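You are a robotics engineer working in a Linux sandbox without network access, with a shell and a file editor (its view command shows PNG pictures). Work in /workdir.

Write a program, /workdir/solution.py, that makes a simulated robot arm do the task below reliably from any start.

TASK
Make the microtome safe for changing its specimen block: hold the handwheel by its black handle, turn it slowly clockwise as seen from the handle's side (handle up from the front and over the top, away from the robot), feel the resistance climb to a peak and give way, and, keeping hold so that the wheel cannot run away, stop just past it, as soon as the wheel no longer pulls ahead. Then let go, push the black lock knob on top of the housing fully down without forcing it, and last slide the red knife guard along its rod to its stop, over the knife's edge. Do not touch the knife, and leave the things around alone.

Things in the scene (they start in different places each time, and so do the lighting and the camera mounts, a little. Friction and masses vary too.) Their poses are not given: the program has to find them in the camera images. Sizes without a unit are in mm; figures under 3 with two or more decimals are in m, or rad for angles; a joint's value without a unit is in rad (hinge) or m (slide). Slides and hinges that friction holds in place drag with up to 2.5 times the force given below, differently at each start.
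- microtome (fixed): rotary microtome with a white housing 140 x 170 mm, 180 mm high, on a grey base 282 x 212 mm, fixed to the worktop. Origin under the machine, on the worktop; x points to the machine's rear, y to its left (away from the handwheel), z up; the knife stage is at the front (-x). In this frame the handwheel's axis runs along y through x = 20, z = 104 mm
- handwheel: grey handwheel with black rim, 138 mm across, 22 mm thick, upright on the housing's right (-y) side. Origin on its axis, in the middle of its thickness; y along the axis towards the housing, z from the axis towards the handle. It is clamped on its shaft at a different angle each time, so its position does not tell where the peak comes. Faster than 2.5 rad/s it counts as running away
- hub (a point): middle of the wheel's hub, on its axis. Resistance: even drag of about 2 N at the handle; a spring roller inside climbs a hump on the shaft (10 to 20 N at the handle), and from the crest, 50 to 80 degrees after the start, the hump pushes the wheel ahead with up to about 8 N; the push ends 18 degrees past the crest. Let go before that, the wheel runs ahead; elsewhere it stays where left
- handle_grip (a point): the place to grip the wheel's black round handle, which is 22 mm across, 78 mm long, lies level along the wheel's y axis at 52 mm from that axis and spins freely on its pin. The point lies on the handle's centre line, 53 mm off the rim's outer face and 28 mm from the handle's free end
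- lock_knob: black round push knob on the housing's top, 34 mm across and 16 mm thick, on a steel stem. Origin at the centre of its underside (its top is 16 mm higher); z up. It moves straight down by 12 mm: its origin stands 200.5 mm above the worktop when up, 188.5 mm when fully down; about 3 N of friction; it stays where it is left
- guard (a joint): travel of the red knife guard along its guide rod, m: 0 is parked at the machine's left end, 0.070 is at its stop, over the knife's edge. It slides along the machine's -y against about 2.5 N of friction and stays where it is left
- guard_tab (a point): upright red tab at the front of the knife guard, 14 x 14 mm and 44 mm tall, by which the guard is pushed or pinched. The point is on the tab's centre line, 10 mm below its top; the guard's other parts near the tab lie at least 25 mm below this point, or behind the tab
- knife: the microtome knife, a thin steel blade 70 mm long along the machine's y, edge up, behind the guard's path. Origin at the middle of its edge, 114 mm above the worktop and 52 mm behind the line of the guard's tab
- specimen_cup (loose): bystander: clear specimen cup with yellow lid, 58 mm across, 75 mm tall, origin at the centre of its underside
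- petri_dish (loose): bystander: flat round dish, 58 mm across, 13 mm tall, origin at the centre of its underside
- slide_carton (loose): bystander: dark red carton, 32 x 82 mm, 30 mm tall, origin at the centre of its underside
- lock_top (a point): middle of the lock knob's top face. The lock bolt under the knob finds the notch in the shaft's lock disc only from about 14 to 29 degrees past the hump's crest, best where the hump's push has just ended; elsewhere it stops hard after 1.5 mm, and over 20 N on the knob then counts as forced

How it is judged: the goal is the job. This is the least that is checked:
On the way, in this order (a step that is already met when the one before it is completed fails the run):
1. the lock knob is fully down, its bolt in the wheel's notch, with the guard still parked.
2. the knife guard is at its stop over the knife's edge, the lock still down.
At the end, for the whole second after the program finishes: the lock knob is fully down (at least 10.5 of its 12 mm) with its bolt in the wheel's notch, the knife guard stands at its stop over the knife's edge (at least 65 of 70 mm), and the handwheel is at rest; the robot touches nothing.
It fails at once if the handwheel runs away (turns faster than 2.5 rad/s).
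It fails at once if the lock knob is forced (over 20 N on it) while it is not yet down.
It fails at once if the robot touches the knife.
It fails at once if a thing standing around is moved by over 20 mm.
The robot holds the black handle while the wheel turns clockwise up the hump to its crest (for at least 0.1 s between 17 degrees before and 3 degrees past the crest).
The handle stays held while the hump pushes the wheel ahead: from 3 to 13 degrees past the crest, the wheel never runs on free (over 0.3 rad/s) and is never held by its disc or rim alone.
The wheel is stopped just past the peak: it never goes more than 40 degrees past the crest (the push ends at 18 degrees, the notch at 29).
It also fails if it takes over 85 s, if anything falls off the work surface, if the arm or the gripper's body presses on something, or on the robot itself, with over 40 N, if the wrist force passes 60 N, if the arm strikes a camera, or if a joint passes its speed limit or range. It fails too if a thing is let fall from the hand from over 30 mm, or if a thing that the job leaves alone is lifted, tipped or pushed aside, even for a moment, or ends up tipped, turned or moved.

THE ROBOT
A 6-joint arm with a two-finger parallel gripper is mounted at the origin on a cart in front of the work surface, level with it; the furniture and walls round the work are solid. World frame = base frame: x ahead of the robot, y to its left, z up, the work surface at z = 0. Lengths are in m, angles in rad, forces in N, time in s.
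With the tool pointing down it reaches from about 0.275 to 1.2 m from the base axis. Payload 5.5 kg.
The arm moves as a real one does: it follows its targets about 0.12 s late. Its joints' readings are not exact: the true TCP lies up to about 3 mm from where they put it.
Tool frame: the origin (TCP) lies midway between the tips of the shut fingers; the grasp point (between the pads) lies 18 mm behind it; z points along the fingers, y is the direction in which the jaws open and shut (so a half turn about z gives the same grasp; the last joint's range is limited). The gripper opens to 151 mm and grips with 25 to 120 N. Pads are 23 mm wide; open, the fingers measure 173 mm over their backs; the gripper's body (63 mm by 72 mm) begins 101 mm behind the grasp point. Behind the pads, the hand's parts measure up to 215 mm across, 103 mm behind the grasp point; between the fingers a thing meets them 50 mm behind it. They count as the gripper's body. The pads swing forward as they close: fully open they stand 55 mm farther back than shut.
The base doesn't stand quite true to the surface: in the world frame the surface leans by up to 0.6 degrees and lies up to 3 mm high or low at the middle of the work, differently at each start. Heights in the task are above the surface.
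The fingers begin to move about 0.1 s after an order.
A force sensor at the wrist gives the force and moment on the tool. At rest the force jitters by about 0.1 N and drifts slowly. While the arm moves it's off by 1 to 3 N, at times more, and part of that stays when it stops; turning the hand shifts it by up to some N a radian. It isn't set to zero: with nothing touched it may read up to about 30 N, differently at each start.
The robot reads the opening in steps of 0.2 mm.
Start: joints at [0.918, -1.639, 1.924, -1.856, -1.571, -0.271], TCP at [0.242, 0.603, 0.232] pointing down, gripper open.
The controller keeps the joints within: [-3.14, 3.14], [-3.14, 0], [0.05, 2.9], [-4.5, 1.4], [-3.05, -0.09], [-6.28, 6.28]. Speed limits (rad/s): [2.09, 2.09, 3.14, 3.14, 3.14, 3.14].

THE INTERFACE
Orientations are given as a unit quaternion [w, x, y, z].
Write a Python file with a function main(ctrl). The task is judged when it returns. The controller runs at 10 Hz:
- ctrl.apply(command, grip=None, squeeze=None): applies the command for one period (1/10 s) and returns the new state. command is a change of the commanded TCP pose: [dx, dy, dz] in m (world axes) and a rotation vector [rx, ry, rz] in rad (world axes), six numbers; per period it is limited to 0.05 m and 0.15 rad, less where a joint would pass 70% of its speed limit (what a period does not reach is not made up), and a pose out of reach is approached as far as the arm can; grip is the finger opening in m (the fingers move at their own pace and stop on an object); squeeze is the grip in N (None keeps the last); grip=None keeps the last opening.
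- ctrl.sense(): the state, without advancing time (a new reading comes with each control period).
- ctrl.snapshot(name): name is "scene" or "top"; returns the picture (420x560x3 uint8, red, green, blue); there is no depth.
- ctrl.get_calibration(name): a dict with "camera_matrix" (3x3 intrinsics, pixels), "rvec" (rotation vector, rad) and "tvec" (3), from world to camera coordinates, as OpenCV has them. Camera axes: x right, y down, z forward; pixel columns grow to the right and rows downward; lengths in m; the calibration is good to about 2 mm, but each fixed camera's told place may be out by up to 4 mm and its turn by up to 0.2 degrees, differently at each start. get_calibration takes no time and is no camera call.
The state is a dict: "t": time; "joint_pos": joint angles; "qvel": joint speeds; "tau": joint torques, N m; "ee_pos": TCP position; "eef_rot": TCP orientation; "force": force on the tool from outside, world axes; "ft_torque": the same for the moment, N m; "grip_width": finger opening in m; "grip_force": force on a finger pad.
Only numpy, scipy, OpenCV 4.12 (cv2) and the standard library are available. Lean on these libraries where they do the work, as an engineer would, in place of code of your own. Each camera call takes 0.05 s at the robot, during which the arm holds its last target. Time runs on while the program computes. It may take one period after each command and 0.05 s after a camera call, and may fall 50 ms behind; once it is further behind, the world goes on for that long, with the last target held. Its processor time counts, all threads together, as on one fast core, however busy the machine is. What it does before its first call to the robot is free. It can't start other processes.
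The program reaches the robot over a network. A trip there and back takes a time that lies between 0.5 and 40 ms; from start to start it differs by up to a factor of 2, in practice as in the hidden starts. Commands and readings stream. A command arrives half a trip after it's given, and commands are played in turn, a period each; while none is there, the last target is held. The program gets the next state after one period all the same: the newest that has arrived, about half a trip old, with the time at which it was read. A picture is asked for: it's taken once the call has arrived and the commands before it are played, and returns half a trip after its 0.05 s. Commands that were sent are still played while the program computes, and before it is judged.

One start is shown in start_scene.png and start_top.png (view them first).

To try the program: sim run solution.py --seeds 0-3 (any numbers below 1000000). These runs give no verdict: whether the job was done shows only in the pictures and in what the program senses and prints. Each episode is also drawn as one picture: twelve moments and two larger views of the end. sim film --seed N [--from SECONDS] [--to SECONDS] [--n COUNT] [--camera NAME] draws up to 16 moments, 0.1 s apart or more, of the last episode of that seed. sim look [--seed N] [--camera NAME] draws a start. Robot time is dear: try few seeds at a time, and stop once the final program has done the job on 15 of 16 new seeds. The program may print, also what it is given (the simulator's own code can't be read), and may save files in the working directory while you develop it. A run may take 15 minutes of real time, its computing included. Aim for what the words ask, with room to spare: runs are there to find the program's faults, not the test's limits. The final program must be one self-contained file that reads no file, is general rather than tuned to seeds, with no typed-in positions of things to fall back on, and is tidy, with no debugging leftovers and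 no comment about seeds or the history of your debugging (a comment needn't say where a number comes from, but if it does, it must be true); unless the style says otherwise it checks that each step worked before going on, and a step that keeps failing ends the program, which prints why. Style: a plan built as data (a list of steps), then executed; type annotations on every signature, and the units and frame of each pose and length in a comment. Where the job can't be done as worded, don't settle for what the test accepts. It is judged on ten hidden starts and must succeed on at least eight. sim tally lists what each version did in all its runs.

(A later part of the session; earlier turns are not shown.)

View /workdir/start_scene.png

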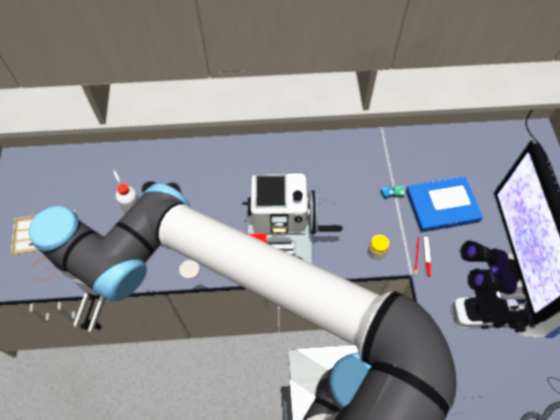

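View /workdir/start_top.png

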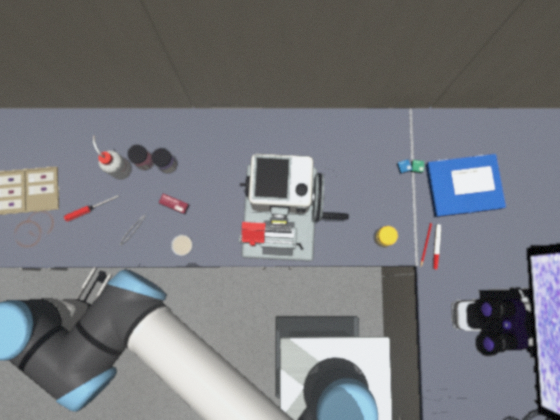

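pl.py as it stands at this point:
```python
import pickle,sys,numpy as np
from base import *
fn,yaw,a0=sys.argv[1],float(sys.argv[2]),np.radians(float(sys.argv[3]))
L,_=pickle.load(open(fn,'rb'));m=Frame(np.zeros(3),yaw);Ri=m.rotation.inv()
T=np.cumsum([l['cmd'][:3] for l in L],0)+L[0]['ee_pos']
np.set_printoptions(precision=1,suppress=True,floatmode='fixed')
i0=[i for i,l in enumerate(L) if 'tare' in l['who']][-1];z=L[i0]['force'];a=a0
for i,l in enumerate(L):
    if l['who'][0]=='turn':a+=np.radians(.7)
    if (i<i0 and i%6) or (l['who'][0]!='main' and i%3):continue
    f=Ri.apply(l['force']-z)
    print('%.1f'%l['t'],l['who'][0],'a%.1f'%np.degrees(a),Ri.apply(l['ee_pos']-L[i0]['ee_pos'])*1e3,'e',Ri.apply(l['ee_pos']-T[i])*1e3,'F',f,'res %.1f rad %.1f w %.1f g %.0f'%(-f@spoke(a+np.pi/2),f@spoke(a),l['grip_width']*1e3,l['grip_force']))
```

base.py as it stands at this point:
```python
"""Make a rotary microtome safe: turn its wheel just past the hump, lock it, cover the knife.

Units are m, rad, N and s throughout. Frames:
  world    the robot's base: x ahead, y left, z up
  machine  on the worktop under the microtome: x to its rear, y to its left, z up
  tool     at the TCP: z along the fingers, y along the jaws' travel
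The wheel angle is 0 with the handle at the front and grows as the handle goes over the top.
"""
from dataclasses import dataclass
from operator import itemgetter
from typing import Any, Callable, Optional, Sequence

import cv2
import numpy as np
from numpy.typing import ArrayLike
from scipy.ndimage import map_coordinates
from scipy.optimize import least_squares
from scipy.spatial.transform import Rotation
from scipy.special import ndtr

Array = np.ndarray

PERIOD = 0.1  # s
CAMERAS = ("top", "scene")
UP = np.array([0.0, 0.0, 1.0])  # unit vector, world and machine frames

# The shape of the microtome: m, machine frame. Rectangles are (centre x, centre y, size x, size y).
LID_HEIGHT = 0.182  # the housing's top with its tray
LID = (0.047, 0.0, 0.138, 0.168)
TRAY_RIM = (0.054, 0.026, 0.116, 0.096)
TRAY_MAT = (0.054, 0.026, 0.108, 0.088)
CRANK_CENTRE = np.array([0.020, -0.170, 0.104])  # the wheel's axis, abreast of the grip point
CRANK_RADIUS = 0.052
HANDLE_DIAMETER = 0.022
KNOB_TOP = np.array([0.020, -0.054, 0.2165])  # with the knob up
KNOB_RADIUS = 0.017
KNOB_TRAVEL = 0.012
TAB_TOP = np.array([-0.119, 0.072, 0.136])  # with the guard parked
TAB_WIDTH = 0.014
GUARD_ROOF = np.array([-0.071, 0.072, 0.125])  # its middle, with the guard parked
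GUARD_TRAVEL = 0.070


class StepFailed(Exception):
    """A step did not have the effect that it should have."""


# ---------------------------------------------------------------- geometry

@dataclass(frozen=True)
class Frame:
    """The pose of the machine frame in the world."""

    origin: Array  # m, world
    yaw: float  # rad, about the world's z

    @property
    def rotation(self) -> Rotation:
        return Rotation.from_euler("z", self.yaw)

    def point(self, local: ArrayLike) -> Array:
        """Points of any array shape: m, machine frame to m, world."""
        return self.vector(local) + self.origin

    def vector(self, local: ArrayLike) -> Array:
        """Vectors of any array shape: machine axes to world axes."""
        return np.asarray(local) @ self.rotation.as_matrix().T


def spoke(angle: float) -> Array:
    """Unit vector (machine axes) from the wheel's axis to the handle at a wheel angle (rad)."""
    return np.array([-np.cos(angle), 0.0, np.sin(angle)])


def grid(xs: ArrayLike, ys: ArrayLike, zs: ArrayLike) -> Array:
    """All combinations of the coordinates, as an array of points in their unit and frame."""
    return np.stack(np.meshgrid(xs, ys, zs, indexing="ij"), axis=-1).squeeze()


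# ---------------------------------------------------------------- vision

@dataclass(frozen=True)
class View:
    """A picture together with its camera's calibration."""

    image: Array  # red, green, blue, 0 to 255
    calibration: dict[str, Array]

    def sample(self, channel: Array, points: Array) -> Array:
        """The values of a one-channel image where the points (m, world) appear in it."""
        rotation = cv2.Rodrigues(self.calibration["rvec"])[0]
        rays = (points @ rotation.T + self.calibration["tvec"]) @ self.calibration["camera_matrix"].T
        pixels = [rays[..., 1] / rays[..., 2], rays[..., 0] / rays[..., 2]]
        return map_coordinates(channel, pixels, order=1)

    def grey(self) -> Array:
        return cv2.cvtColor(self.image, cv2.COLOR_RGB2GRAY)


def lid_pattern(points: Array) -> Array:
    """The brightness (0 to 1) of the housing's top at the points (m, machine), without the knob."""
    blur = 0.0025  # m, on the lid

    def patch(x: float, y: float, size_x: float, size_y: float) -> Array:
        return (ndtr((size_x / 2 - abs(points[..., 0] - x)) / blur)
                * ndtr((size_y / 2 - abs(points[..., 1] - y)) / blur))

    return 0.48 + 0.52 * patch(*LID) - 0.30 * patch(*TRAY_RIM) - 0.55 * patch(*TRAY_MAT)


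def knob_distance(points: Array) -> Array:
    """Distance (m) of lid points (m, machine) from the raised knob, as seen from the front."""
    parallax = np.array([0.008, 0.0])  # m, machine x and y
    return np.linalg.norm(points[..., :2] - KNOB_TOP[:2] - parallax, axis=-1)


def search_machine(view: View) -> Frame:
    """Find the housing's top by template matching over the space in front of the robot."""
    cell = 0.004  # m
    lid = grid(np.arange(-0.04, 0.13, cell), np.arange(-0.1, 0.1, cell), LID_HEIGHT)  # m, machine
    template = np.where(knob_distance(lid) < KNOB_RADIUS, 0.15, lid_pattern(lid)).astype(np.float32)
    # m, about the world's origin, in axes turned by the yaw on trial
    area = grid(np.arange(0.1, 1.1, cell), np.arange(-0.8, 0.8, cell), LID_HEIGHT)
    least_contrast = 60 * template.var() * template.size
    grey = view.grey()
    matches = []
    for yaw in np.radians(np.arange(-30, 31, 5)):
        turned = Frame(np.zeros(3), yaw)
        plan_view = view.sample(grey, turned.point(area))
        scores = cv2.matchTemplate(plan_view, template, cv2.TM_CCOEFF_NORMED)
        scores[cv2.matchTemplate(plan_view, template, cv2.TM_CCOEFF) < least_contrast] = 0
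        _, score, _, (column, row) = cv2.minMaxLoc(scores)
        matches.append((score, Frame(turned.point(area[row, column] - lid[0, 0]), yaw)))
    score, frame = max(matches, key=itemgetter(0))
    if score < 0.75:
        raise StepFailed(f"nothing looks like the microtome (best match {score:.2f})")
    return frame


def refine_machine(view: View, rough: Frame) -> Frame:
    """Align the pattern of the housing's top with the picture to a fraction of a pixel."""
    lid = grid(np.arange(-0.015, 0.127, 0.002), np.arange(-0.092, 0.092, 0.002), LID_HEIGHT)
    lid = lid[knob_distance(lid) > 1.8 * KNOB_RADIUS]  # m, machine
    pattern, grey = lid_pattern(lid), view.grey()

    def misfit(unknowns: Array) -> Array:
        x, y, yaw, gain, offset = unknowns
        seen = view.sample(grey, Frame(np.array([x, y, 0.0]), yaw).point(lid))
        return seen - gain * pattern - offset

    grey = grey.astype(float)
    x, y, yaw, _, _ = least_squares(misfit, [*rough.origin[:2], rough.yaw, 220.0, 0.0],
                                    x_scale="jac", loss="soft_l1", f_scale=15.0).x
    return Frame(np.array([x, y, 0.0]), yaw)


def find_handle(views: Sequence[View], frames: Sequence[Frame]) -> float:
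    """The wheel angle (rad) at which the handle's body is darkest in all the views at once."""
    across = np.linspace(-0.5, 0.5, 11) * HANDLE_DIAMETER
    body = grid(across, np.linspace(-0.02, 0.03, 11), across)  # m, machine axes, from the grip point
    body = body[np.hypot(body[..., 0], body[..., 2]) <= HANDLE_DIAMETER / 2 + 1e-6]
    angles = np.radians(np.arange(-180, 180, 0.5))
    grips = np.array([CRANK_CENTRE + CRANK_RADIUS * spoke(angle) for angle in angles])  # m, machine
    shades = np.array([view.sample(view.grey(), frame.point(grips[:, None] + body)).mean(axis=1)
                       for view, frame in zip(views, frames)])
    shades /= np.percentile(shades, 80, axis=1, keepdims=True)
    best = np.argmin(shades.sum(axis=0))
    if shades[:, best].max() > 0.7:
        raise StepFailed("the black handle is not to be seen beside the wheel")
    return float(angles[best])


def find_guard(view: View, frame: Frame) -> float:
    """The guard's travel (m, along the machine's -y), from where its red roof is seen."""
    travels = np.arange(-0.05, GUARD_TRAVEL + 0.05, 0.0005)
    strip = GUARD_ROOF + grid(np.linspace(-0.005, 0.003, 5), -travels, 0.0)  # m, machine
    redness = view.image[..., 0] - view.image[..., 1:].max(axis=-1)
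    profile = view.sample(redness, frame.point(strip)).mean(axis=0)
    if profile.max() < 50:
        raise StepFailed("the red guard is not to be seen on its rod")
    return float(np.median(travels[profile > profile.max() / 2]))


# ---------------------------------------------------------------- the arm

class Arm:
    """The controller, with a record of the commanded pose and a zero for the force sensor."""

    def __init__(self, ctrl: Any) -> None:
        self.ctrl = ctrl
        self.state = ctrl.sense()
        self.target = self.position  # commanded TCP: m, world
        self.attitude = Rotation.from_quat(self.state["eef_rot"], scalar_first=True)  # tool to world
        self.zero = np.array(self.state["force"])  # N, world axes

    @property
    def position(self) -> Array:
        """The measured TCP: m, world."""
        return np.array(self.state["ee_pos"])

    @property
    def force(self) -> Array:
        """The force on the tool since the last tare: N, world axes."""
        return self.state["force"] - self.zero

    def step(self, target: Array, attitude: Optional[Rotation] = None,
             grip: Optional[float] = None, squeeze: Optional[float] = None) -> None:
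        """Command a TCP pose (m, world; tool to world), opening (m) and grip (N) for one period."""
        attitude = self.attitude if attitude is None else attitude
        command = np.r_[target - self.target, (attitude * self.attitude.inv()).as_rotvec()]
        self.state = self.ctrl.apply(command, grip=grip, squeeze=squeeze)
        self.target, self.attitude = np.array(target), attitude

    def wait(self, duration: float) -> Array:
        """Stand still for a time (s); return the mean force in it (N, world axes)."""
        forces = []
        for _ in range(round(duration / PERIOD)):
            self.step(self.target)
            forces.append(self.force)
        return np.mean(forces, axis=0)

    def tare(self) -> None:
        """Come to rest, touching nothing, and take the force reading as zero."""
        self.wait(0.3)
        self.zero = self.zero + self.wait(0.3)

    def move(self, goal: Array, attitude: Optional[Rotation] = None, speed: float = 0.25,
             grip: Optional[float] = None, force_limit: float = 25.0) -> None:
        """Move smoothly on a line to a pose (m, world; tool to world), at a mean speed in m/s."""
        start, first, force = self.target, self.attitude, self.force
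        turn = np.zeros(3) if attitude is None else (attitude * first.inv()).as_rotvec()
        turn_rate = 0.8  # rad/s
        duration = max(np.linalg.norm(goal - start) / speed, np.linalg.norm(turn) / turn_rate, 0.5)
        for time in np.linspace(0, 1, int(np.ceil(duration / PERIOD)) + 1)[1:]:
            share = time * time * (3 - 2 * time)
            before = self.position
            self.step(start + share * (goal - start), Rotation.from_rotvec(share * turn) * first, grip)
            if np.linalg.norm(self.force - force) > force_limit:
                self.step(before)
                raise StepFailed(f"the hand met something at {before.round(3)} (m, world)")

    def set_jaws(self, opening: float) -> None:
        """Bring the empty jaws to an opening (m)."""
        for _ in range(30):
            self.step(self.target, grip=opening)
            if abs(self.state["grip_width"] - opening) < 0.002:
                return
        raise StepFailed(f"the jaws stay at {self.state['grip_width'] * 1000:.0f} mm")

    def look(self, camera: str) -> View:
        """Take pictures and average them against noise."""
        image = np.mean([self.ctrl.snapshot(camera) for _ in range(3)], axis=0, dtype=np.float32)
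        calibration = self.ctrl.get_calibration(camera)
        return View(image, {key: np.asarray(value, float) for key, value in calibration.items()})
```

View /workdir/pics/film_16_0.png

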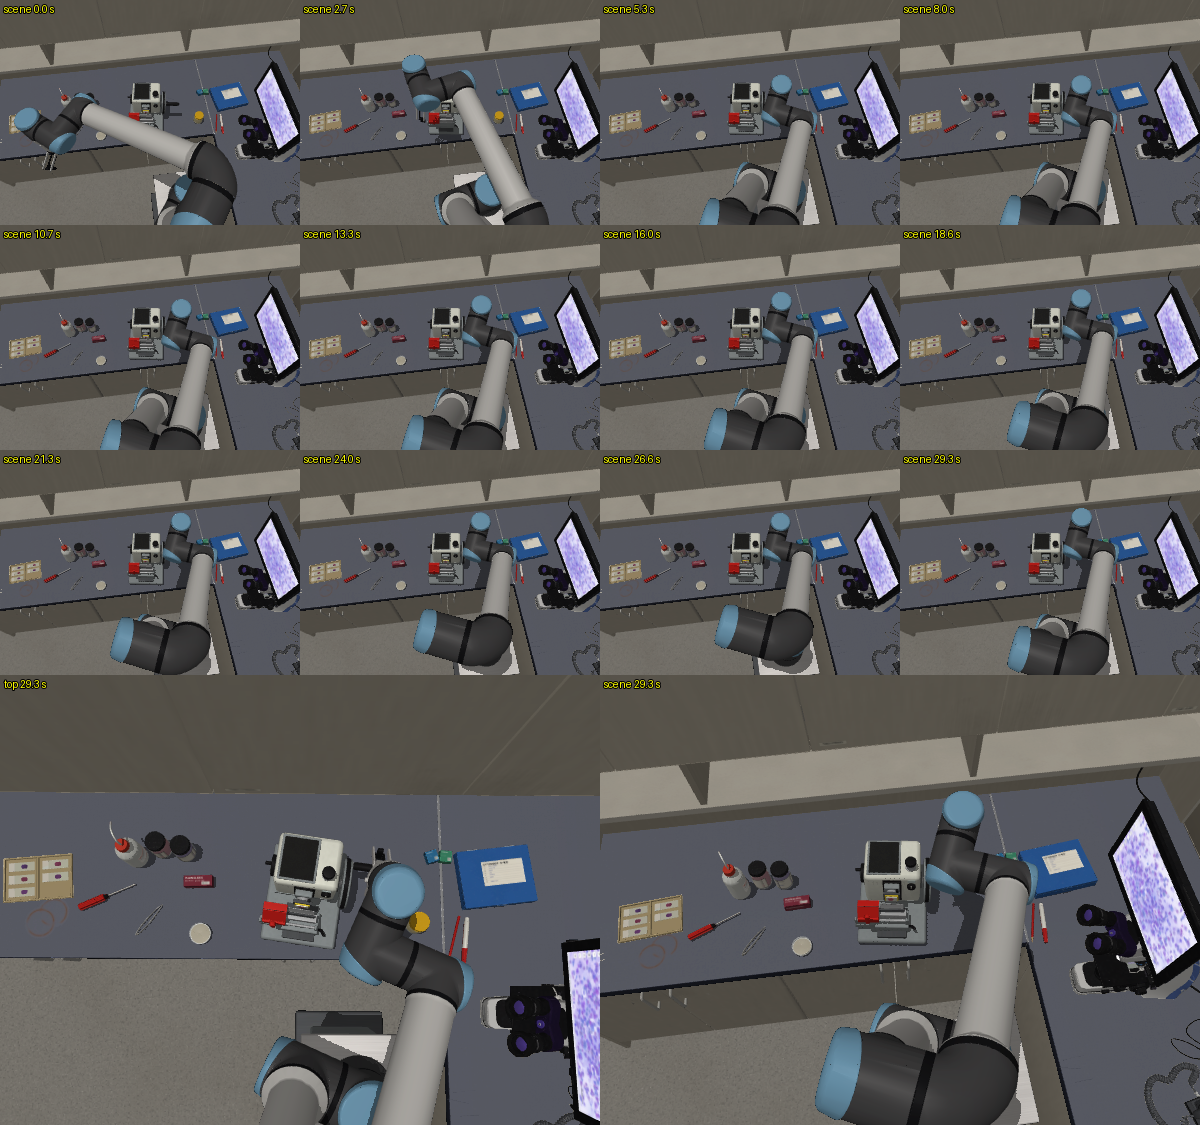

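```bash
cd /workdir; sed -i 's/if (i<i0 and i%6).*/if i<i0:continue/' pl.py; python3 pl.py d/l_1628133.pkl -.142 50 | awk '$1>15.9&&$1<18.9'; echo; python3 pl.py d/l_1540464.pkl .143 6| awk '$1>17&&$1<20'
```

```text
16.0 turn a94.1 [35.4 -0.2 14.5] e [-1.0  0.2  0.1] F [-2.9  0.3  3.0] res 3.1 rad 2.8 w 18.6 g 60
16.1 turn a94.8 [36.0 -0.2 14.4] e [-1.1  0.2  0.0] F [-2.9  0.5  3.0] res 3.2 rad 2.7 w 18.6 g 60
16.2 turn a95.5 [36.7 -0.2 14.4] e [-1.0  0.2  0.1] F [-2.9  0.3  3.1] res 3.2 rad 2.8 w 18.6 g 60
16.3 turn a96.2 [37.3 -0.2 14.4] e [-1.0  0.2  0.1] F [-4.0  0.1  3.8] res 4.4 rad 3.3 w 18.6 g 60
16.4 turn a96.9 [37.9 -0.2 14.4] e [-1.1  0.2  0.1] F [-6.8 -0.1  5.4] res 7.4 rad 4.6 w 18.6 g 61
16.5 turn a97.6 [38.4 -0.3 14.3] e [-1.2  0.1  0.0] F [-9.2  0.1  7.4] res 10.1 rad 6.1 w 18.6 g 61
16.6 turn a98.3 [38.9 -0.2 14.2] e [-1.3  0.1  0.0] F [-12.3   0.2   9.5] res 13.5 rad 7.6 w 18.6 g 62
16.7 turn a99.0 [39.5 -0.2 14.1] e [-1.4  0.2 -0.0] F [-5.2  0.8  5.7] res 6.1 rad 4.8 w 18.6 g 61
16.8 turn a99.7 [40.3 -0.2 14.2] e [-1.2  0.2  0.1] F [-7.7  0.2  5.9] res 8.6 rad 4.6 w 18.6 g 61
16.9 turn a100.4 [40.9 -0.2 14.1] e [-1.3  0.2  0.0] F [-10.7  -0.3   8.0] res 12.0 rad 5.9 w 18.6 g 61
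17.0 turn a101.1 [41.4 -0.2 14.0] e [-1.4  0.1  0.0] F [-13.7  -0.5  10.5] res 15.5 rad 7.7 w 18.6 g 62
17.1 turn a101.8 [41.9 -0.2 13.9] e [-1.5  0.1 -0.1] F [-16.6  -0.2  12.6] res 18.8 rad 8.9 w 18.6 g 62
17.2 turn a102.5 [42.4 -0.2 13.8] e [-1.6  0.1 -0.1] F [-19.7  -0.5  14.6] res 22.4 rad 10.0 w 18.6 g 63
17.3 turn a103.2 [43.2 -0.3 13.8] e [-1.5  0.1 -0.1] F [-2.9 -0.2  3.9] res 3.8 rad 3.2 w 18.6 g 60
17.4 turn a103.9 [43.8 -0.2 13.7] e [-1.5  0.2 -0.0] F [-13.0  -1.0   9.0] res 14.8 rad 5.6 w 18.6 g 62
17.5 turn a104.6 [44.4 -0.2 13.6] e [-1.5  0.2 -0.1] F [-16.4  -1.0  11.5] res 18.7 rad 7.0 w 18.6 g 62
17.6 turn a105.3 [45.2 -0.2 13.5] e [-1.4  0.2 -0.0] F [-13.6  -0.4   8.9] res 15.5 rad 4.9 w 18.6 g 62
17.7 turn a106.0 [45.9 -0.2 13.4] e [-1.3  0.2 -0.0] F [-8.4 -0.1  4.6] res 9.3 rad 2.2 w 18.6 g 61
17.8 turn a106.7 [46.4 -0.2 13.3] e [-1.4  0.2  0.0] F [-11.4   0.5   7.4] res 13.1 rad 3.8 w 18.6 g 61
17.9 turn a107.4 [47.0 -0.2 13.1] e [-1.5  0.2 -0.0] F [-14.3   0.3  10.0] res 16.6 rad 5.2 w 18.6 g 62
18.0 turn a108.1 [47.8 -0.2 13.1] e [-1.3  0.2  0.1] F [-4.0  0.8  2.5] res 4.6 rad 1.1 w 18.6 g 60
18.1 turn a108.8 [48.3 -0.2 12.8] e [-1.3  0.2  0.1] F [-9.5  0.3  6.6] res 11.2 rad 3.2 w 18.6 g 61
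18.2 turn a109.5 [49.0 -0.2 12.7] e [-1.2  0.2  0.1] F [-6.7  0.0  3.9] res 7.6 rad 1.4 w 18.6 g 61
18.3 turn a110.2 [49.6 -0.2 12.5] e [-1.2  0.2  0.2] F [-5.5 -0.1  3.7] res 6.5 rad 1.5 w 18.6 g 61
18.4 turn a110.9 [50.2 -0.2 12.3] e [-1.2  0.2  0.1] F [-5.1  0.1  3.4] res 5.9 rad 1.4 w 18.6 g 61
18.5 turn a111.6 [50.9 -0.2 12.1] e [-1.2  0.2  0.2] F [-4.4  0.2  3.6] res 5.4 rad 1.7 w 18.6 g 61
18.6 turn a112.3 [51.5 -0.2 12.0] e [-1.1  0.2  0.2] F [-4.0  0.3  2.9] res 4.8 rad 1.2 w 18.6 g 61
18.7 turn a113.0 [52.1 -0.2 11.8] e [-1.1  0.2  0.3] F [-3.6  0.2  2.5] res 4.3 rad 0.9 w 18.6 g 60
18.8 turn a113.7 [52.7 -0.2 11.5] e [-1.1  0.2  0.2] F [-2.9  0.4  1.8] res 3.4 rad 0.4 w 18.6 g 60

17.1 turn a61.3 [25.0 -0.3 40.5] e [-1.2  0.4 -0.8] F [-4.2 -0.3  0.1] res 3.6 rad 2.1 w 18.3 g 62
17.2 turn a62.0 [25.5 -0.2 40.8] e [-1.2  0.5 -0.9] F [-5.4  0.0  0.2] res 4.7 rad 2.7 w 18.3 g 62
17.3 turn a62.7 [25.9 -0.3 41.0] e [-1.4  0.4 -1.0] F [-7.6 -0.6  0.8] res 6.4 rad 4.2 w 18.3 g 62
17.4 turn a63.4 [26.2 -0.3 41.2] e [-1.6  0.4 -1.1] F [-9.8 -1.0  1.2] res 8.2 rad 5.5 w 18.3 g 62
17.5 turn a64.1 [26.6 -0.3 41.4] e [-1.8  0.4 -1.3] F [-12.1  -1.2   1.9] res 10.0 rad 6.9 w 18.3 g 62
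17.6 turn a64.8 [26.9 -0.2 41.5] e [-2.0  0.5 -1.5] F [-14.5  -1.3   2.2] res 12.2 rad 8.2 w 18.3 g 62
17.7 turn a65.5 [27.3 -0.3 41.7] e [-2.2  0.5 -1.7] F [-16.8  -1.4   2.4] res 14.3 rad 9.2 w 18.3 g 63
17.8 turn a66.2 [27.6 -0.3 41.8] e [-2.4  0.5 -1.9] F [-19.1  -1.6   2.8] res 16.3 rad 10.3 w 18.3 g 63
17.9 turn a66.9 [28.7 -0.3 42.6] e [-1.8  0.5 -1.4] F [-7.2  0.3  1.2] res 6.2 rad 4.0 w 18.3 g 62
18.0 turn a67.6 [29.4 -0.2 43.1] e [-1.7  0.5 -1.2] F [-8.6 -0.6 -0.9] res 8.3 rad 2.5 w 18.3 g 62
18.1 turn a68.3 [29.8 -0.2 43.2] e [-1.9  0.5 -1.4] F [-10.9  -1.1   0.0] res 10.2 rad 4.1 w 18.3 g 62
18.2 turn a69.0 [30.2 -0.3 43.3] e [-2.1  0.5 -1.5] F [-13.7  -1.4   1.2] res 12.3 rad 6.1 w 18.3 g 62
18.3 turn a69.7 [30.6 -0.3 43.5] e [-2.2  0.5 -1.6] F [-16.5  -1.7   2.0] res 14.8 rad 7.6 w 18.3 g 63
18.4 turn a70.4 [30.9 -0.3 43.5] e [-2.5  0.5 -1.8] F [-19.2  -1.9   2.9] res 17.1 rad 9.2 w 18.3 g 63
18.5 turn a71.1 [31.3 -0.3 43.7] e [-2.6  0.5 -2.0] F [-22.2  -1.9   3.9] res 19.8 rad 10.9 w 18.3 g 63
18.6 turn a71.8 [31.7 -0.3 43.9] e [-2.8  0.5 -2.1] F [-24.7  -2.1   4.3] res 22.1 rad 11.8 w 18.3 g 63
18.7 turn a72.5 [32.1 -0.3 43.9] e [-3.0  0.5 -2.3] F [-27.0  -2.5   5.0] res 24.2 rad 12.9 w 18.3 g 64
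18.8 turn a73.2 [33.2 -0.3 44.6] e [-2.5  0.6 -2.0] F [-5.5  0.5  2.9] res 4.4 rad 4.4 w 18.3 g 62
18.9 turn a73.9 [34.3 -0.2 45.3] e [-2.0  0.6 -1.5] F [-7.2 -0.5 -3.6] res 8.0 rad -1.4 w 18.3 g 61
19.0 turn a74.6 [34.8 -0.3 45.5] e [-2.1  0.6 -1.5] F [-9.6 -0.7 -2.6] res 9.9 rad -0.0 w 18.3 g 62
19.1 turn a75.3 [35.2 -0.2 45.6] e [-2.3  0.6 -1.6] F [-12.9  -1.1  -0.9] res 12.7 rad 2.4 w 18.3 g 62
19.2 turn a76.0 [35.7 -0.3 45.6] e [-2.4  0.6 -1.7] F [-16.2  -1.1   1.0] res 15.5 rad 4.9 w 18.3 g 62
19.3 turn a76.7 [36.1 -0.3 45.7] e [-2.6  0.6 -1.8] F [-19.3  -1.2   2.5] res 18.2 rad 6.9 w 18.3 g 63
19.4 turn a77.4 [36.6 -0.3 45.8] e [-2.7  0.6 -1.9] F [-22.3  -1.5   4.0] res 20.9 rad 8.8 w 18.3 g 63
19.5 turn a78.1 [38.1 -0.3 46.6] e [-1.8  0.7 -1.3] F [ 5.8 -0.4 -4.8] res -4.7 rad -5.9 w 18.3 g 61
19.6 turn a78.8 [38.8 -0.3 46.9] e [-1.8  0.7 -1.2] F [-3.9 -0.3 -4.9] res 4.8 rad -4.1 w 18.3 g 62
19.7 turn a79.5 [39.4 -0.3 47.0] e [-1.8  0.7 -1.1] F [-3.3  0.1 -4.5] res 4.1 rad -3.8 w 18.3 g 62
19.8 turn a80.2 [40.2 -0.3 47.2] e [-1.6  0.6 -0.9] F [-2.2  0.2 -4.7] res 3.0 rad -4.3 w 18.3 g 61
19.9 turn a80.9 [40.9 -0.3 47.3] e [-1.6  0.6 -0.9] F [-1.5  0.5 -4.9] res 2.3 rad -4.6 w 18.3 g 61
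```

```bash
cd /workdir; sim film --seed 1 --from 18.6 --to 18.9 --n 4 --camera top;  python3 pl.py d/l_1628133.pkl -.142 50 | awk '$1>9.6&&$1<10.5'; cp $(ls -t pics/part_1* | head -1) pics/a.png
```

View /workdir/pics/a.png

```text
picture: /workdir/pics/part_1_1.png
9.7 main a50.0 [ 0.3 -0.1  0.5] e [0.1 0.1 0.4] F [-5.0 -0.4  7.3] res -0.9 rad 8.8 w 18.6 g 61
9.8 turn a50.7 [ 0.3 -0.2  0.5] e [-0.3  0.1 -0.1] F [-4.8 -0.6  7.1] res -0.8 rad 8.5 w 18.6 g 61
9.9 turn a51.4 [ 0.3 -0.1  0.5] e [-0.7  0.2 -0.5] F [-6.2 -0.4  5.6] res 1.3 rad 8.2 w 18.6 g 61
10.0 turn a52.1 [ 0.5 -0.1  0.7] e [-1.0  0.2 -0.8] F [-7.5 -0.8  4.6] res 3.1 rad 8.3 w 18.6 g 61
10.1 turn a52.8 [ 0.9 -0.1  1.1] e [-1.1  0.1 -0.8] F [-6.8 -0.5  4.3] res 2.8 rad 7.6 w 18.6 g 61
10.2 turn a53.5 [ 1.4 -0.1  1.6] e [-1.1  0.2 -0.8] F [-6.3 -0.6  4.0] res 2.7 rad 6.9 w 18.6 g 61
10.3 turn a54.2 [ 1.8 -0.1  2.0] e [-1.1  0.1 -0.8] F [-5.7 -0.8  3.3] res 2.7 rad 6.0 w 18.6 g 61
10.4 turn a54.9 [ 2.3 -0.1  2.4] e [-1.1  0.1 -0.8] F [-5.4 -0.5  3.1] res 2.7 rad 5.6 w 18.6 g 61
```

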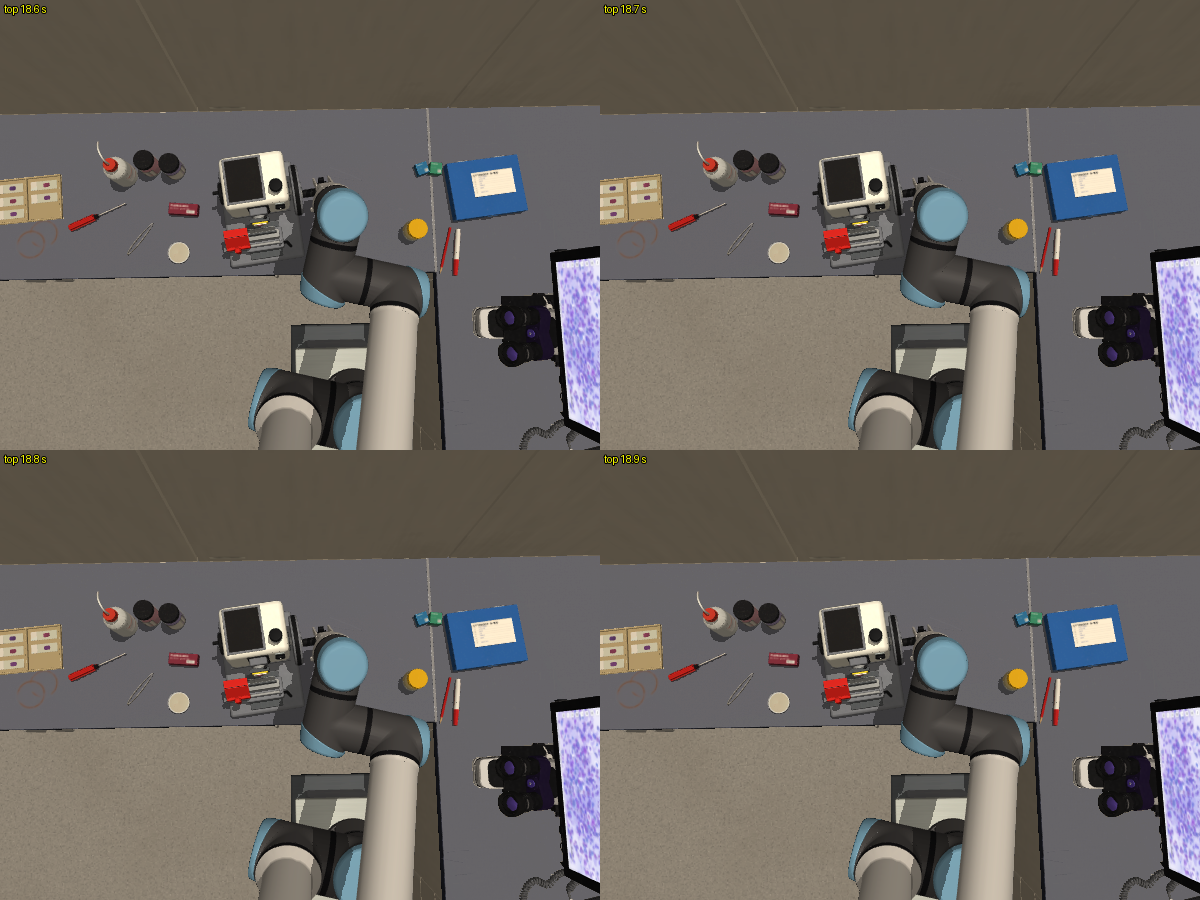

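```bash
cd /workdir; cat > trk.py <<'E'
import subprocess,sys,cv2,numpy as np
seed,t0,n,c0,c1,r0,r1=sys.argv[1],float(sys.argv[2]),*map(int,sys.argv[3:])
S=[];ts=[]
for k in range(n):
    a=t0+.4*k
    o=subprocess.run(f'sim film --seed {seed} --from {a:.2f} --to {a+.301:.3f} --n 4 --camera top',shell=True,capture_output=True,text=True).stdout
    im=cv2.imread(o.split()[-1])
    for j in range(4):S.append(im[450*(j//2):450*(j//2+1),600*(j%2):600*(j%2+1)]);ts.append(a+.1*j)
for t,s in zip(ts,S):
    g=s[r0:r1,c0:c1].mean(2);bg=np.median(g[:3]);w=np.clip((bg-g)/(bg-45),0,1);w[w<.15]=0;w=w.mean(1)
    print('%.1f %.2f  w %.1f'%(t,-2.5*(w@np.arange(len(w)))/w.sum(),w.sum()))
cv2.imwrite('pics/a.png',cv2.resize(np.hstack([s[r0:r1,c0-3:c1+3] for s in S]),None,fx=5,fy=12,interpolation=0))
E
python3 trk.py 1 17.0 8 306 312 174 200
```

View /workdir/pics/a.png

```text
17.0 -52.98  w 8.4
17.1 -52.59  w 8.4
17.2 -52.11  w 8.3
17.3 -51.77  w 8.4
17.4 -51.51  w 8.5
17.5 -51.32  w 8.3
17.6 -50.96  w 8.4
17.7 -50.84  w 8.3
17.8 -50.51  w 8.4
17.9 -48.47  w 8.4
18.0 -48.02  w 8.4
18.1 -47.74  w 8.5
18.2 -47.66  w 8.5
18.3 -47.26  w 8.5
18.4 -47.20  w 8.4
18.5 -46.86  w 8.5
18.6 -46.51  w 8.5
18.7 -46.39  w 8.4
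18.8 -43.82  w 8.3
18.9 -43.56  w 8.6
19.0 -43.79  w 9.0
19.1 -43.76  w 9.1
19.2 -43.90  w 9.2
19.3 -43.75  w 9.3
19.4 -43.90  w 9.6
19.5 -41.51  w 9.7
19.6 -41.25  w 9.7
19.7 -41.30  w 10.0
19.8 -40.78  w 10.0
19.9 -40.48  w 10.3
20.0 -40.45  w 10.8
20.1 -40.05  w 10.9
```

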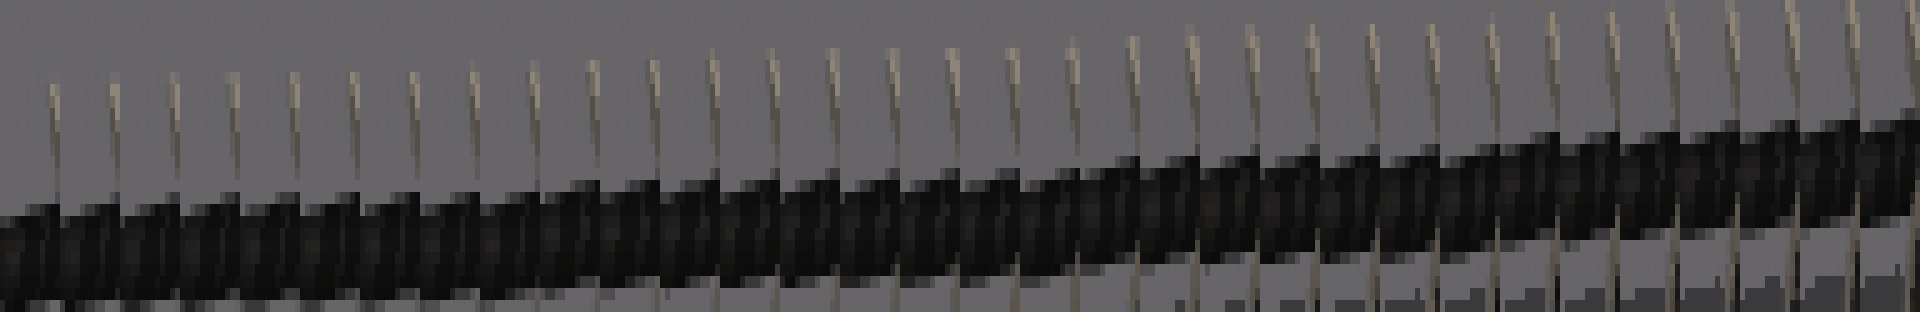

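```bash
cd /workdir; python3 - <<'E'
s=open('base.py').read()
s=s.replace('''    pattern, grey = lid_pattern(lid), view.grey()
''','''    pattern, grey = lid_pattern(lid), view.grey().astype(float)
''').replace("    grey = grey.astype(float)\n","")
s=s.replace('''def find_guard(''','''def find_knob(view: View, frame: Frame) -> float:
    """The knob's travel (m, down), from where its far edge is seen against the white lid."""
    travels = np.arange(-0.010, KNOB_TRAVEL + 0.010, 0.0005)
    edge = KNOB_TOP + grid(KNOB_RADIUS, np.linspace(-0.004, 0.004, 5), -travels)  # m, machine
    profile = view.sample(view.grey(), frame.point(edge)).mean(axis=0)
    return float(travels[np.argmin(gaussian_filter1d(profile, 5, order=1))])


def find_guard(''').replace("import map_coordinates","import gaussian_filter1d, map_coordinates")
s=s.replace('''GUARD_TRAVEL = 0.070
''','''GUARD_TRAVEL = 0.070
HUMP_WIDTH = np.radians(36)  # wheel angle from the foot of the climb to the end of the push

# Attitudes of the hand: tool axes to machine axes. At the wheel and the knob the hand leans back
# towards the robot, which keeps the wrist clear of the wall cabinet over the bench.
LEAN = 0.3  # rad
JAWS_ALONG_X = Rotation.from_matrix([[0, 1, 0], [1, 0, 0], [0, 0, -1]])
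LEANING = Rotation.from_euler("y", -LEAN) * JAWS_ALONG_X
JAWS_ALONG_Y = Rotation.from_euler("z", -np.pi / 2) * JAWS_ALONG_X

GRASP_DEPTH = 0.018  # m, along the tool's z from the grasp point to the TCP
FINGERTIP_EDGE = np.array([0.0, -0.010, 0.0])  # m, tool: lowest point of the shut, leaning fingers
CLEAR_HEIGHT = 0.25  # m, machine: a TCP this high passes over the whole microtome
HANDLE_OPENING = 0.060  # m
TAB_OPENING = 0.038  # m
TURN_RATE = np.radians(15)  # rad/s
''')
s+='''
# ---------------------------------------------------------------- the job

class Job:
    """The actions of the plan. Each one checks its effect and raises StepFailed without it."""

    def __init__(self, ctrl: Any) -> None:
        self.arm = Arm(ctrl)
        # TCP (m, world) and attitude (tool to world) that leave the microtome in view
        self.home = (self.arm.target, self.arm.attitude)
        self.seen_at: dict[str, Frame] = {}  # the machine, with each camera's own error in it
        self.machine: Optional[Frame] = None
        self.wheel_angle = 0.0  # rad

    def go(self, local: ArrayLike, attitude: Rotation, **options: float) -> None:
        """Move the TCP to a pose in the machine frame (m; tool to machine)."""
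        self.arm.move(self.machine.point(local), self.machine.rotation * attitude, **options)

    def withdraw(self) -> None:
        """Draw the hand back along its fingers until it is above the microtome."""
        fingers = self.arm.attitude.apply([0, 0, 1])  # unit vector, world
        distance = (self.arm.target[2] - CLEAR_HEIGHT) / fingers[2]  # m
        if distance > 0.001:
            self.arm.move(self.arm.target - distance * fingers, speed=0.12)

    def locate(self) -> str:
        views = [self.arm.look(camera) for camera in CAMERAS]
        frames = [refine_machine(view, search_machine(view)) for view in views]
        if (np.linalg.norm(frames[0].origin - frames[1].origin) > 0.025
                or abs(frames[0].yaw - frames[1].yaw) > 0.05):
            raise StepFailed("the cameras disagree about where the microtome is")
        self.seen_at = dict(zip(CAMERAS, frames))
        self.machine = Frame(np.mean([frame.origin for frame in frames], axis=0),
                             float(np.mean([frame.yaw for frame in frames])))
        self.wheel_angle = find_handle(views, frames)
        return (f"at {self.machine.origin[:2].round(3)} m, yaw {self.machine.yaw:.3f} rad, "
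                f"handle at {np.degrees(self.wheel_angle):.0f} deg")

    def reach_wheel(self) -> str:
        # m, machine: over the front of the base, then in front of and above the handle
        self.arm.move(self.machine.point([-0.16, 0.10, CLEAR_HEIGHT + 0.02]), grip=HANDLE_OPENING)
        self.go([-0.08, CRANK_CENTRE[1], CLEAR_HEIGHT], LEANING)
        return "above the handle"

    def grip_handle(self) -> str:
        arm = self.arm
        arm.set_jaws(HANDLE_OPENING)
        fingers = LEANING.apply([0, 0, 1])  # unit vector, machine
        grasp = CRANK_CENTRE + CRANK_RADIUS * spoke(self.wheel_angle) + GRASP_DEPTH * fingers  # m, machine
        self.go(grasp - 0.05 * fingers, LEANING, speed=0.15)
        self.go(grasp, LEANING, speed=0.04, force_limit=10.0)
        arm.set_jaws(0.042)
        arm.tare()
        # Close slowly and give way to the pad that touches first, to centre on the handle.
        jaws = arm.attitude.apply([0, 1, 0])  # unit vector, world
        closing = [(opening, 25.0) for opening in np.arange(0.041, 0.015, -0.001)]  # m, N
        for opening, squeeze in closing + [(0.0, SQUEEZE)] * 6:
            give = np.clip(5e-5 * (arm.force @ jaws), -0.0008, 0.0008)  # m
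            arm.step(arm.target + give * jaws, grip=opening, squeeze=squeeze)
        width = arm.state["grip_width"]  # m
        if abs(width - HANDLE_DIAMETER) > 0.008 or arm.state["grip_force"] < SQUEEZE / 2:
            raise StepFailed(f"the jaws closed to {width * 1000:.0f} mm, which is not the handle")
        return f"jaws at {width * 1000:.1f} mm"

    def crank(self, turn: float) -> tuple[float, float]:
        """Carry the handle on by an angle (rad) in one period, giving way across its path.

        Returns the wheel angle reached (rad) and the resistance at the handle (N).
        """
        arm, angle = self.arm, self.wheel_angle
        ahead = self.machine.vector(spoke(angle + np.pi / 2))  # unit vector, world
        across = arm.force - (arm.force @ ahead) * ahead  # N, world
        chord = CRANK_RADIUS * self.machine.vector(spoke(angle + turn) - spoke(angle))  # m, world
        arm.step(arm.target + chord + np.clip(1.5e-5 * across, -0.0005, 0.0005))
        self.wheel_angle += turn
        if np.linalg.norm(arm.force) > 45.0:
            raise StepFailed("the wheel is jammed")
        lag = (arm.target - arm.position) @ ahead / CRANK_RADIUS  # rad
        return self.wheel_angle - lag, -float(arm.force @ ahead)

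    def turn_wheel(self) -> str:
        turn, start = TURN_RATE * PERIOD, self.wheel_angle  # rad
        angle, felt = start, []
        # The hump is still well ahead: learn the even drag.
        while angle < start + np.radians(24):
            angle, resistance = self.crank(turn)
            felt.append(resistance)
        drag = float(np.median(felt))  # N
        # On to the foot of the hump.
        while resistance < drag + 4.0:
            if angle > start + np.radians(85):
                raise StepFailed("the resistance never climbed")
            angle, resistance = self.crank(turn)
        # Over the crest. The climb is jerky, so dips in the resistance count only after it.
        foot, peak = angle, resistance
        while angle < foot + 0.6 * HUMP_WIDTH:
            angle, resistance = self.crank(turn)
            peak = max(peak, resistance)
        # Hold the wheel back until its pull has come and has half gone again.
        least = resistance
        while least > drag - 3.0 or resistance < (least + drag) / 2:
            if angle > foot + 1.3 * HUMP_WIDTH:
                raise StepFailed("the wheel's pull did not come and go after the peak")
            angle, resistance = self.crank(turn)
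            least = min(least, resistance)
        stop = angle + np.radians(4)  # the rest of the pull dies away within this angle
        while self.wheel_angle < stop - 1e-6:
            self.crank(min(turn, stop - self.wheel_angle))
        rest = np.mean([self.crank(0.0)[1] for _ in range(7)][-3:])  # N
        if rest < min((least + drag) / 2, -1.5):
            raise StepFailed(f"the wheel still pulls ahead with {-rest:.1f} N")
        return (f"drag {drag:.1f} N, peak {peak:.1f} N, least {least:.1f} N, at rest {rest:.1f} N; "
                f"climb felt at {np.degrees(foot - start):.0f} deg, "
                f"stopped {np.degrees(self.wheel_angle - foot):.1f} deg later")

    def release_handle(self) -> str:
        for opening in np.arange(0.016, 0.030, 0.002):  # m
            self.arm.step(self.arm.target, grip=opening)
        self.arm.set_jaws(HANDLE_OPENING)
        self.withdraw()
        return "hand clear"

    def push(self, direction: Array, reach: float, force: float,
             free_speed: Callable[[float], float]) -> tuple[float, float]:
        """Push along a direction (unit vector, world), by at most a reach (m), up to a stop.

        The speed falls from free_speed (m/s, by the distance gone in m) to nothing as the
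        resistance nears the given force (N). Returns the distances (m) from the start at which
        the contact began and at which the stop was met.
        """
        arm = self.arm
        arm.tare()
        start = arm.position  # m, world
        gone = contact = resistance = 0.0
        stalled = 0
        while stalled < 4:
            if gone > reach:
                raise StepFailed("the push met no stop")
            speed = free_speed(gone) * max(1 - resistance / force, -1.0)  # m/s
            arm.step(arm.target + speed * PERIOD * direction)
            gone, resistance = (arm.position - start) @ direction, -arm.force @ direction
            stalled = stalled + 1 if resistance > 0.85 * force else 0
            if resistance < 1.2:
                contact = gone
        return contact, gone

    def press_knob(self) -> str:
        gap = 0.010  # m, from the fingertip down to the knob
        above = KNOB_TOP + gap * UP - LEANING.apply(FINGERTIP_EDGE)  # m, machine
        self.withdraw()
        self.go([*above[:2], CLEAR_HEIGHT], LEANING, speed=0.15, grip=0.0)
        self.arm.set_jaws(0.0)
        self.go(above, LEANING, speed=0.03, force_limit=8.0)
        contact, stop = self.push(-UP, gap + KNOB_TRAVEL + 0.010, 13.0, lambda gone: 0.004)
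        self.withdraw()
        if stop - contact < 0.0105 or stop < gap + 0.005:
            raise StepFailed(f"the knob stops after {(stop - contact) * 1000:.1f} mm")
        return f"pushed {(stop - contact) * 1000:.1f} mm to its stop"

    def slide_guard(self) -> str:
        astride = TAB_TOP + [-0.001, 0.0, -0.019]  # m, machine
        play = (TAB_OPENING - TAB_WIDTH) / 2  # m, from the pad to the tab
        along = self.machine.vector([0, -1, 0])  # unit vector, world
        self.withdraw()
        self.go([*astride[:2], CLEAR_HEIGHT], JAWS_ALONG_Y, grip=TAB_OPENING)
        self.arm.set_jaws(TAB_OPENING)
        self.go(astride + 0.030 * UP, JAWS_ALONG_Y, speed=0.12)
        self.go(astride, JAWS_ALONG_Y, speed=0.02, force_limit=8.0)
        contact, stop = self.push(along, play + GUARD_TRAVEL + 0.015, 14.0,
                                  lambda gone: 0.025 if gone < play + GUARD_TRAVEL - 0.012 else 0.009)
        self.arm.move(self.arm.target - play * along)
        self.withdraw()
        if stop < play + GUARD_TRAVEL - 0.010:
            raise StepFailed(f"the guard sticks after {(stop - play) * 1000:.0f} mm")
        return f"pushed {(stop - contact) * 1000:.1f} mm to its stop"

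    def inspect(self) -> str:
        self.arm.move(*self.home)
        self.arm.wait(0.3)
        knob = find_knob(self.arm.look("scene"), self.seen_at["scene"])  # m, down
        guard = find_guard(self.arm.look("top"), self.seen_at["top"])  # m, machine's -y
        seen = f"knob seen {knob * 1000:.1f} mm down, guard at {guard * 1000:.1f} mm"
        if knob < 0.6 * KNOB_TRAVEL or guard < GUARD_TRAVEL - 0.004:
            raise StepFailed(seen)
        return seen


# ---------------------------------------------------------------- the plan

@dataclass(frozen=True)
class Step:
    name: str
    action: Callable[[Job], str]  # returns what it measured
    tries: int = 1


PLAN = [
    Step("find the microtome", Job.locate, tries=3),
    Step("go to the wheel", Job.reach_wheel),
    Step("grip the handle", Job.grip_handle, tries=2),
    Step("turn just past the peak", Job.turn_wheel),
    Step("let go of the handle", Job.release_handle),
    Step("push the lock knob down", Job.press_knob, tries=2),
    Step("slide the guard over the knife", Job.slide_guard, tries=2),
    Step("stand back and look", Job.inspect, tries=2),
]


def perform(step: Step, job: Job) -> bool:
    """Try a step as often as the plan allows; tell whether it worked."""
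    for attempt in range(1, step.tries + 1):
        try:
            print(f"{step.name}: {step.action(job)}")
            return True
        except StepFailed as reason:
            print(f"{step.name}: try {attempt} of {step.tries} failed: {reason}")
    return False


def main(ctrl: Any) -> None:
    job = Job(ctrl)
    for step in PLAN:
        if not perform(step, job):
            print(f"Stopped: could not {step.name}.")
            return
    print("Done: the wheel is locked and the knife is covered.")
'''
s=s.replace("TURN_RATE =","SQUEEZE = 80.0  # N, on the handle\nTURN_RATE =")
open('solution.py','w').write(s)
E
cat > tr.py <<'E'
import pickle,sys,re,numpy as np
from solution import *
np.set_printoptions(precision=1,suppress=True,floatmode='fixed',linewidth=200)
txt=open(sys.argv[1]).read()
for sd,yaw,a0,fn in re.findall(r'seed (\d+): .*?yaw (\S+) rad, handle at (\S+) deg.*?(d/l_\d+.pkl)',txt,re.S):
    L,_=pickle.load(open(fn,'rb'));Ri=Frame(np.zeros(3),float(yaw)).rotation.inv();print('seed',sd)
    for nm in sys.argv[2:]:
        I=[i for i,l in enumerate(L) if (l['who'][0] in('crank','push') and nm in l['who']) or l['who'][0]==nm]
        if not I:continue
        i0=[i for i,l in enumerate(L[:I[0]]) if 'tare' in l['who']][-1]
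        F=Ri.apply([L[i]['force']-L[i0]['force'] for i in I]);P=Ri.apply([L[i]['ee_pos']-L[i0]['ee_pos'] for i in I])*1e3
        if nm=='turn_wheel':
            A=np.radians(float(a0))+np.cumsum([np.linalg.norm(L[i]['cmd'][:3]) for i in I])/.052
            print(' res',np.array([-f@spoke(a+np.pi/2) for f,a in zip(F,A)]));print(' rad',np.array([f@spoke(a) for f,a in zip(F,A)])[::2])
        elif nm=='grip_handle':print(' grip',np.linalg.norm(F,axis=1))
        else:
            k=2 if nm=='press_knob' else 1
            print(' ',nm,' '.join('%.1f:%.1f'%(-p[k],f[k]) for j,(p,f) in enumerate(zip(P,F)) if j%3==0 or j>len(P)-14),'max',abs(F).max(0))
E
cat solution.py logw.py > dev.py; sim run dev.py --seeds 0-1 | tee log; python3 tr.py log grip_handle turn_wheel press_knob slide_guard
```

```text
seed 0: ran (43.58 s, 0.34 s of it while the program computed)
  peaks (forces smoothed over 0.04 s; joint_speed as a share of its limit): {'wrist_N': 25.49, 'joint_speed': 0.47}
  printed:
    find the microtome: at [0.555 0.149] m, yaw -0.142 rad, handle at 50 deg
    go to the wheel: above the handle
    grip the handle: jaws at 17.6 mm
    turn just past the peak: drag 3.9 N, peak 25.3 N, least -4.8 N, at rest 1.9 N; climb felt at 47 deg, stopped 35.6 deg later
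    let go of the handle: hand clear
    push the lock knob down: pushed 12.8 mm to its stop
    slide the guard over the knife: pushed 72.9 mm to its stop
    stand back and look: knob seen 17.5 mm down, guard at 70.3 mm
    Done: the wheel is locked and the knife is covered.
    d/l_1628133.pkl
seed 1: ran (45.96 s, 0.78 s of it while the program computed)
  peaks (forces smoothed over 0.04 s; joint_speed as a share of its limit): {'wrist_N': 29.64, 'joint_speed': 0.48}
  printed:
    find the microtome: at [0.55  0.254] m, yaw 0.143 rad, handle at 6 deg
    go to the wheel: above the handle
    grip the handle: jaws at 17.1 mm
    turn just past the peak: drag 2.7 N, peak 25.2 N, least -4.1 N, at rest 1.4 N; climb felt at 56 deg, stopped 38.0 deg later
    let go of the handle: hand clear
    push the lock knob down: pushed 12.5 mm to its stop
    slide the guard over the knife: pushed 72.5 mm to its stop
    stand back and look: knob seen 17.5 mm down, guard at 68.8 mm
    Done: the wheel is locked and the knife is covered.
    d/l_1540464.pkl
seed 0 drawn, picture: /workdir/pics/film_18_0.png
seed 1 drawn, picture: /workdir/pics/film_18_1.png
2 run
seed 0
 grip [ 0.2  0.2  0.2  0.2  0.0  0.2  0.1  0.2  0.3  0.1  0.1  0.1  0.2  0.5  1.2  1.3  1.3  1.1  1.3  1.1  1.2  2.0  4.1  4.6  4.5  4.0 12.1 13.2 11.2  9.6  8.4  7.4]
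 res [-0.7  3.6  3.2  3.2  3.2  3.2  3.0  4.2  4.1  4.3  4.3  4.2  4.7  4.5  4.7  4.4  4.2  4.2  3.8  3.9  3.4  3.8  3.5  3.7  3.9  4.1  3.6  3.7  3.5  3.4  3.3  6.1 13.3  9.0 17.3 25.7 16.1 11.0  8.5
  7.8  5.7  5.7  4.1  2.7  1.2 -0.5 -1.4 -2.6 -3.2 -4.8 -3.5 -3.2 -1.3 -0.1  1.6  2.2  2.2  2.0  2.0  1.9  2.0  2.0  1.9]
 rad [6.4 6.8 6.2 5.9 6.8 6.1 5.9 5.2 4.9 5.0 4.6 4.4 4.6 4.4 4.4 4.1 8.8 9.2 7.3 4.1 3.2 2.3 1.8 1.7 1.5 2.2 2.6 3.1 3.2 2.9 2.6 2.4]
  press_knob -0.0:-0.1 1.0:-0.3 2.3:0.0 3.4:-0.1 4.6:-0.2 5.9:-0.2 7.0:1.1 8.0:2.2 9.0:2.2 10.0:2.1 10.9:2.1 12.0:2.2 13.0:2.0 14.0:2.2 15.0:2.3 16.0:2.1 16.9:2.0 17.3:2.2 17.6:2.1 18.0:2.5 18.3:2.5 18.7:2.3 19.0:2.7 19.2:4.9 19.3:8.3 19.3:10.9 19.4:12.8 19.4:13.7 19.4:13.7 19.4:13.5 max [ 9.7  0.6 13.7]
  slide_guard 0.2:0.5 6.5:-0.0 13.7:3.5 19.6:3.3 25.3:3.2 31.1:3.0 37.0:3.3 42.9:3.4 48.6:3.2 54.3:3.0 60.1:2.8 66.1:3.2 71.9:3.3 75.7:3.3 76.4:3.3 77.1:3.2 77.8:3.3 78.5:3.1 79.2:3.4 79.9:3.1 80.6:3.2 81.2:4.6 81.5:10.3 81.8:14.9 81.9:17.3 81.9:17.4 81.8:16.3 max [ 3.7 17.4  6.3]
seed 1
 grip [0.2 0.3 0.1 0.3 0.2 0.2 0.3 0.2 0.1 0.1 0.1 0.2 0.2 0.2 0.2 0.2 0.3 0.2 0.9 2.8 3.0 2.9 2.0 1.6 1.6 1.8 2.1 2.3 2.0 1.6 1.3 1.1]
 res [ 0.8  2.2  2.5  2.4  2.3  2.7  2.6  2.7  2.5  2.8  2.8  2.7  3.0  3.0  3.9  4.1  4.2  4.4  4.0  4.0  4.1  3.8  3.7  3.8  3.5  3.5  3.3  3.8  3.5  3.4  3.4  3.3  3.2  3.4  3.0  3.1  3.3  3.7  8.4
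 13.1 18.0 10.0 14.5 20.0 25.6  8.8 11.6 17.4  7.1  3.3  1.6 -0.0 -1.5 -2.7 -2.4 -3.7 -4.1 -3.6 -2.7 -0.8  1.7  2.6  2.0  2.0  2.1  2.1  1.7  1.6  1.4  1.3]
 rad [-0.5 -1.5 -0.5  0.8  1.7  2.8  3.8  3.0  4.2  5.0  5.1  5.4  5.7  5.0  3.6  3.7  3.5  3.8  3.1  6.3 13.6  9.0 15.5  3.0 -3.3 -3.6 -4.8 -3.4 -3.4 -1.5  1.7  2.4  2.1  1.6  1.2]
  press_knob 0.1:0.1 1.0:0.4 2.3:0.1 3.5:0.2 4.8:0.3 5.9:0.6 7.1:0.5 8.3:0.4 9.4:0.3 10.4:2.7 11.4:2.6 12.4:2.7 13.4:2.7 14.3:2.6 15.3:2.6 16.3:2.7 17.2:2.5 18.2:2.3 19.3:2.7 20.2:2.4 20.6:2.4 20.8:2.5 21.2:2.5 21.5:2.5 21.9:2.5 22.2:2.7 22.4:5.4 22.5:8.9 22.6:11.6 22.6:13.0 22.6:13.7 22.6:13.6 max [ 9.8  0.5 13.7]
  slide_guard 0.3:0.2 6.7:-0.0 14.0:4.5 20.0:4.6 25.1:4.6 30.2:4.3 35.3:4.5 40.4:4.6 45.4:4.5 50.5:4.1 55.8:4.4 60.8:4.5 65.7:4.6 70.7:4.6 73.9:4.2 75.8:4.5 77.6:4.6 79.4:4.7 80.0:4.6 80.6:4.5 81.2:4.6 81.8:4.6 82.4:4.8 83.0:4.4 83.6:4.6 84.0:9.4 84.1:13.8 84.3:16.1 84.3:16.4 84.2:16.0 max [ 3.4 16.4  3.4]
```

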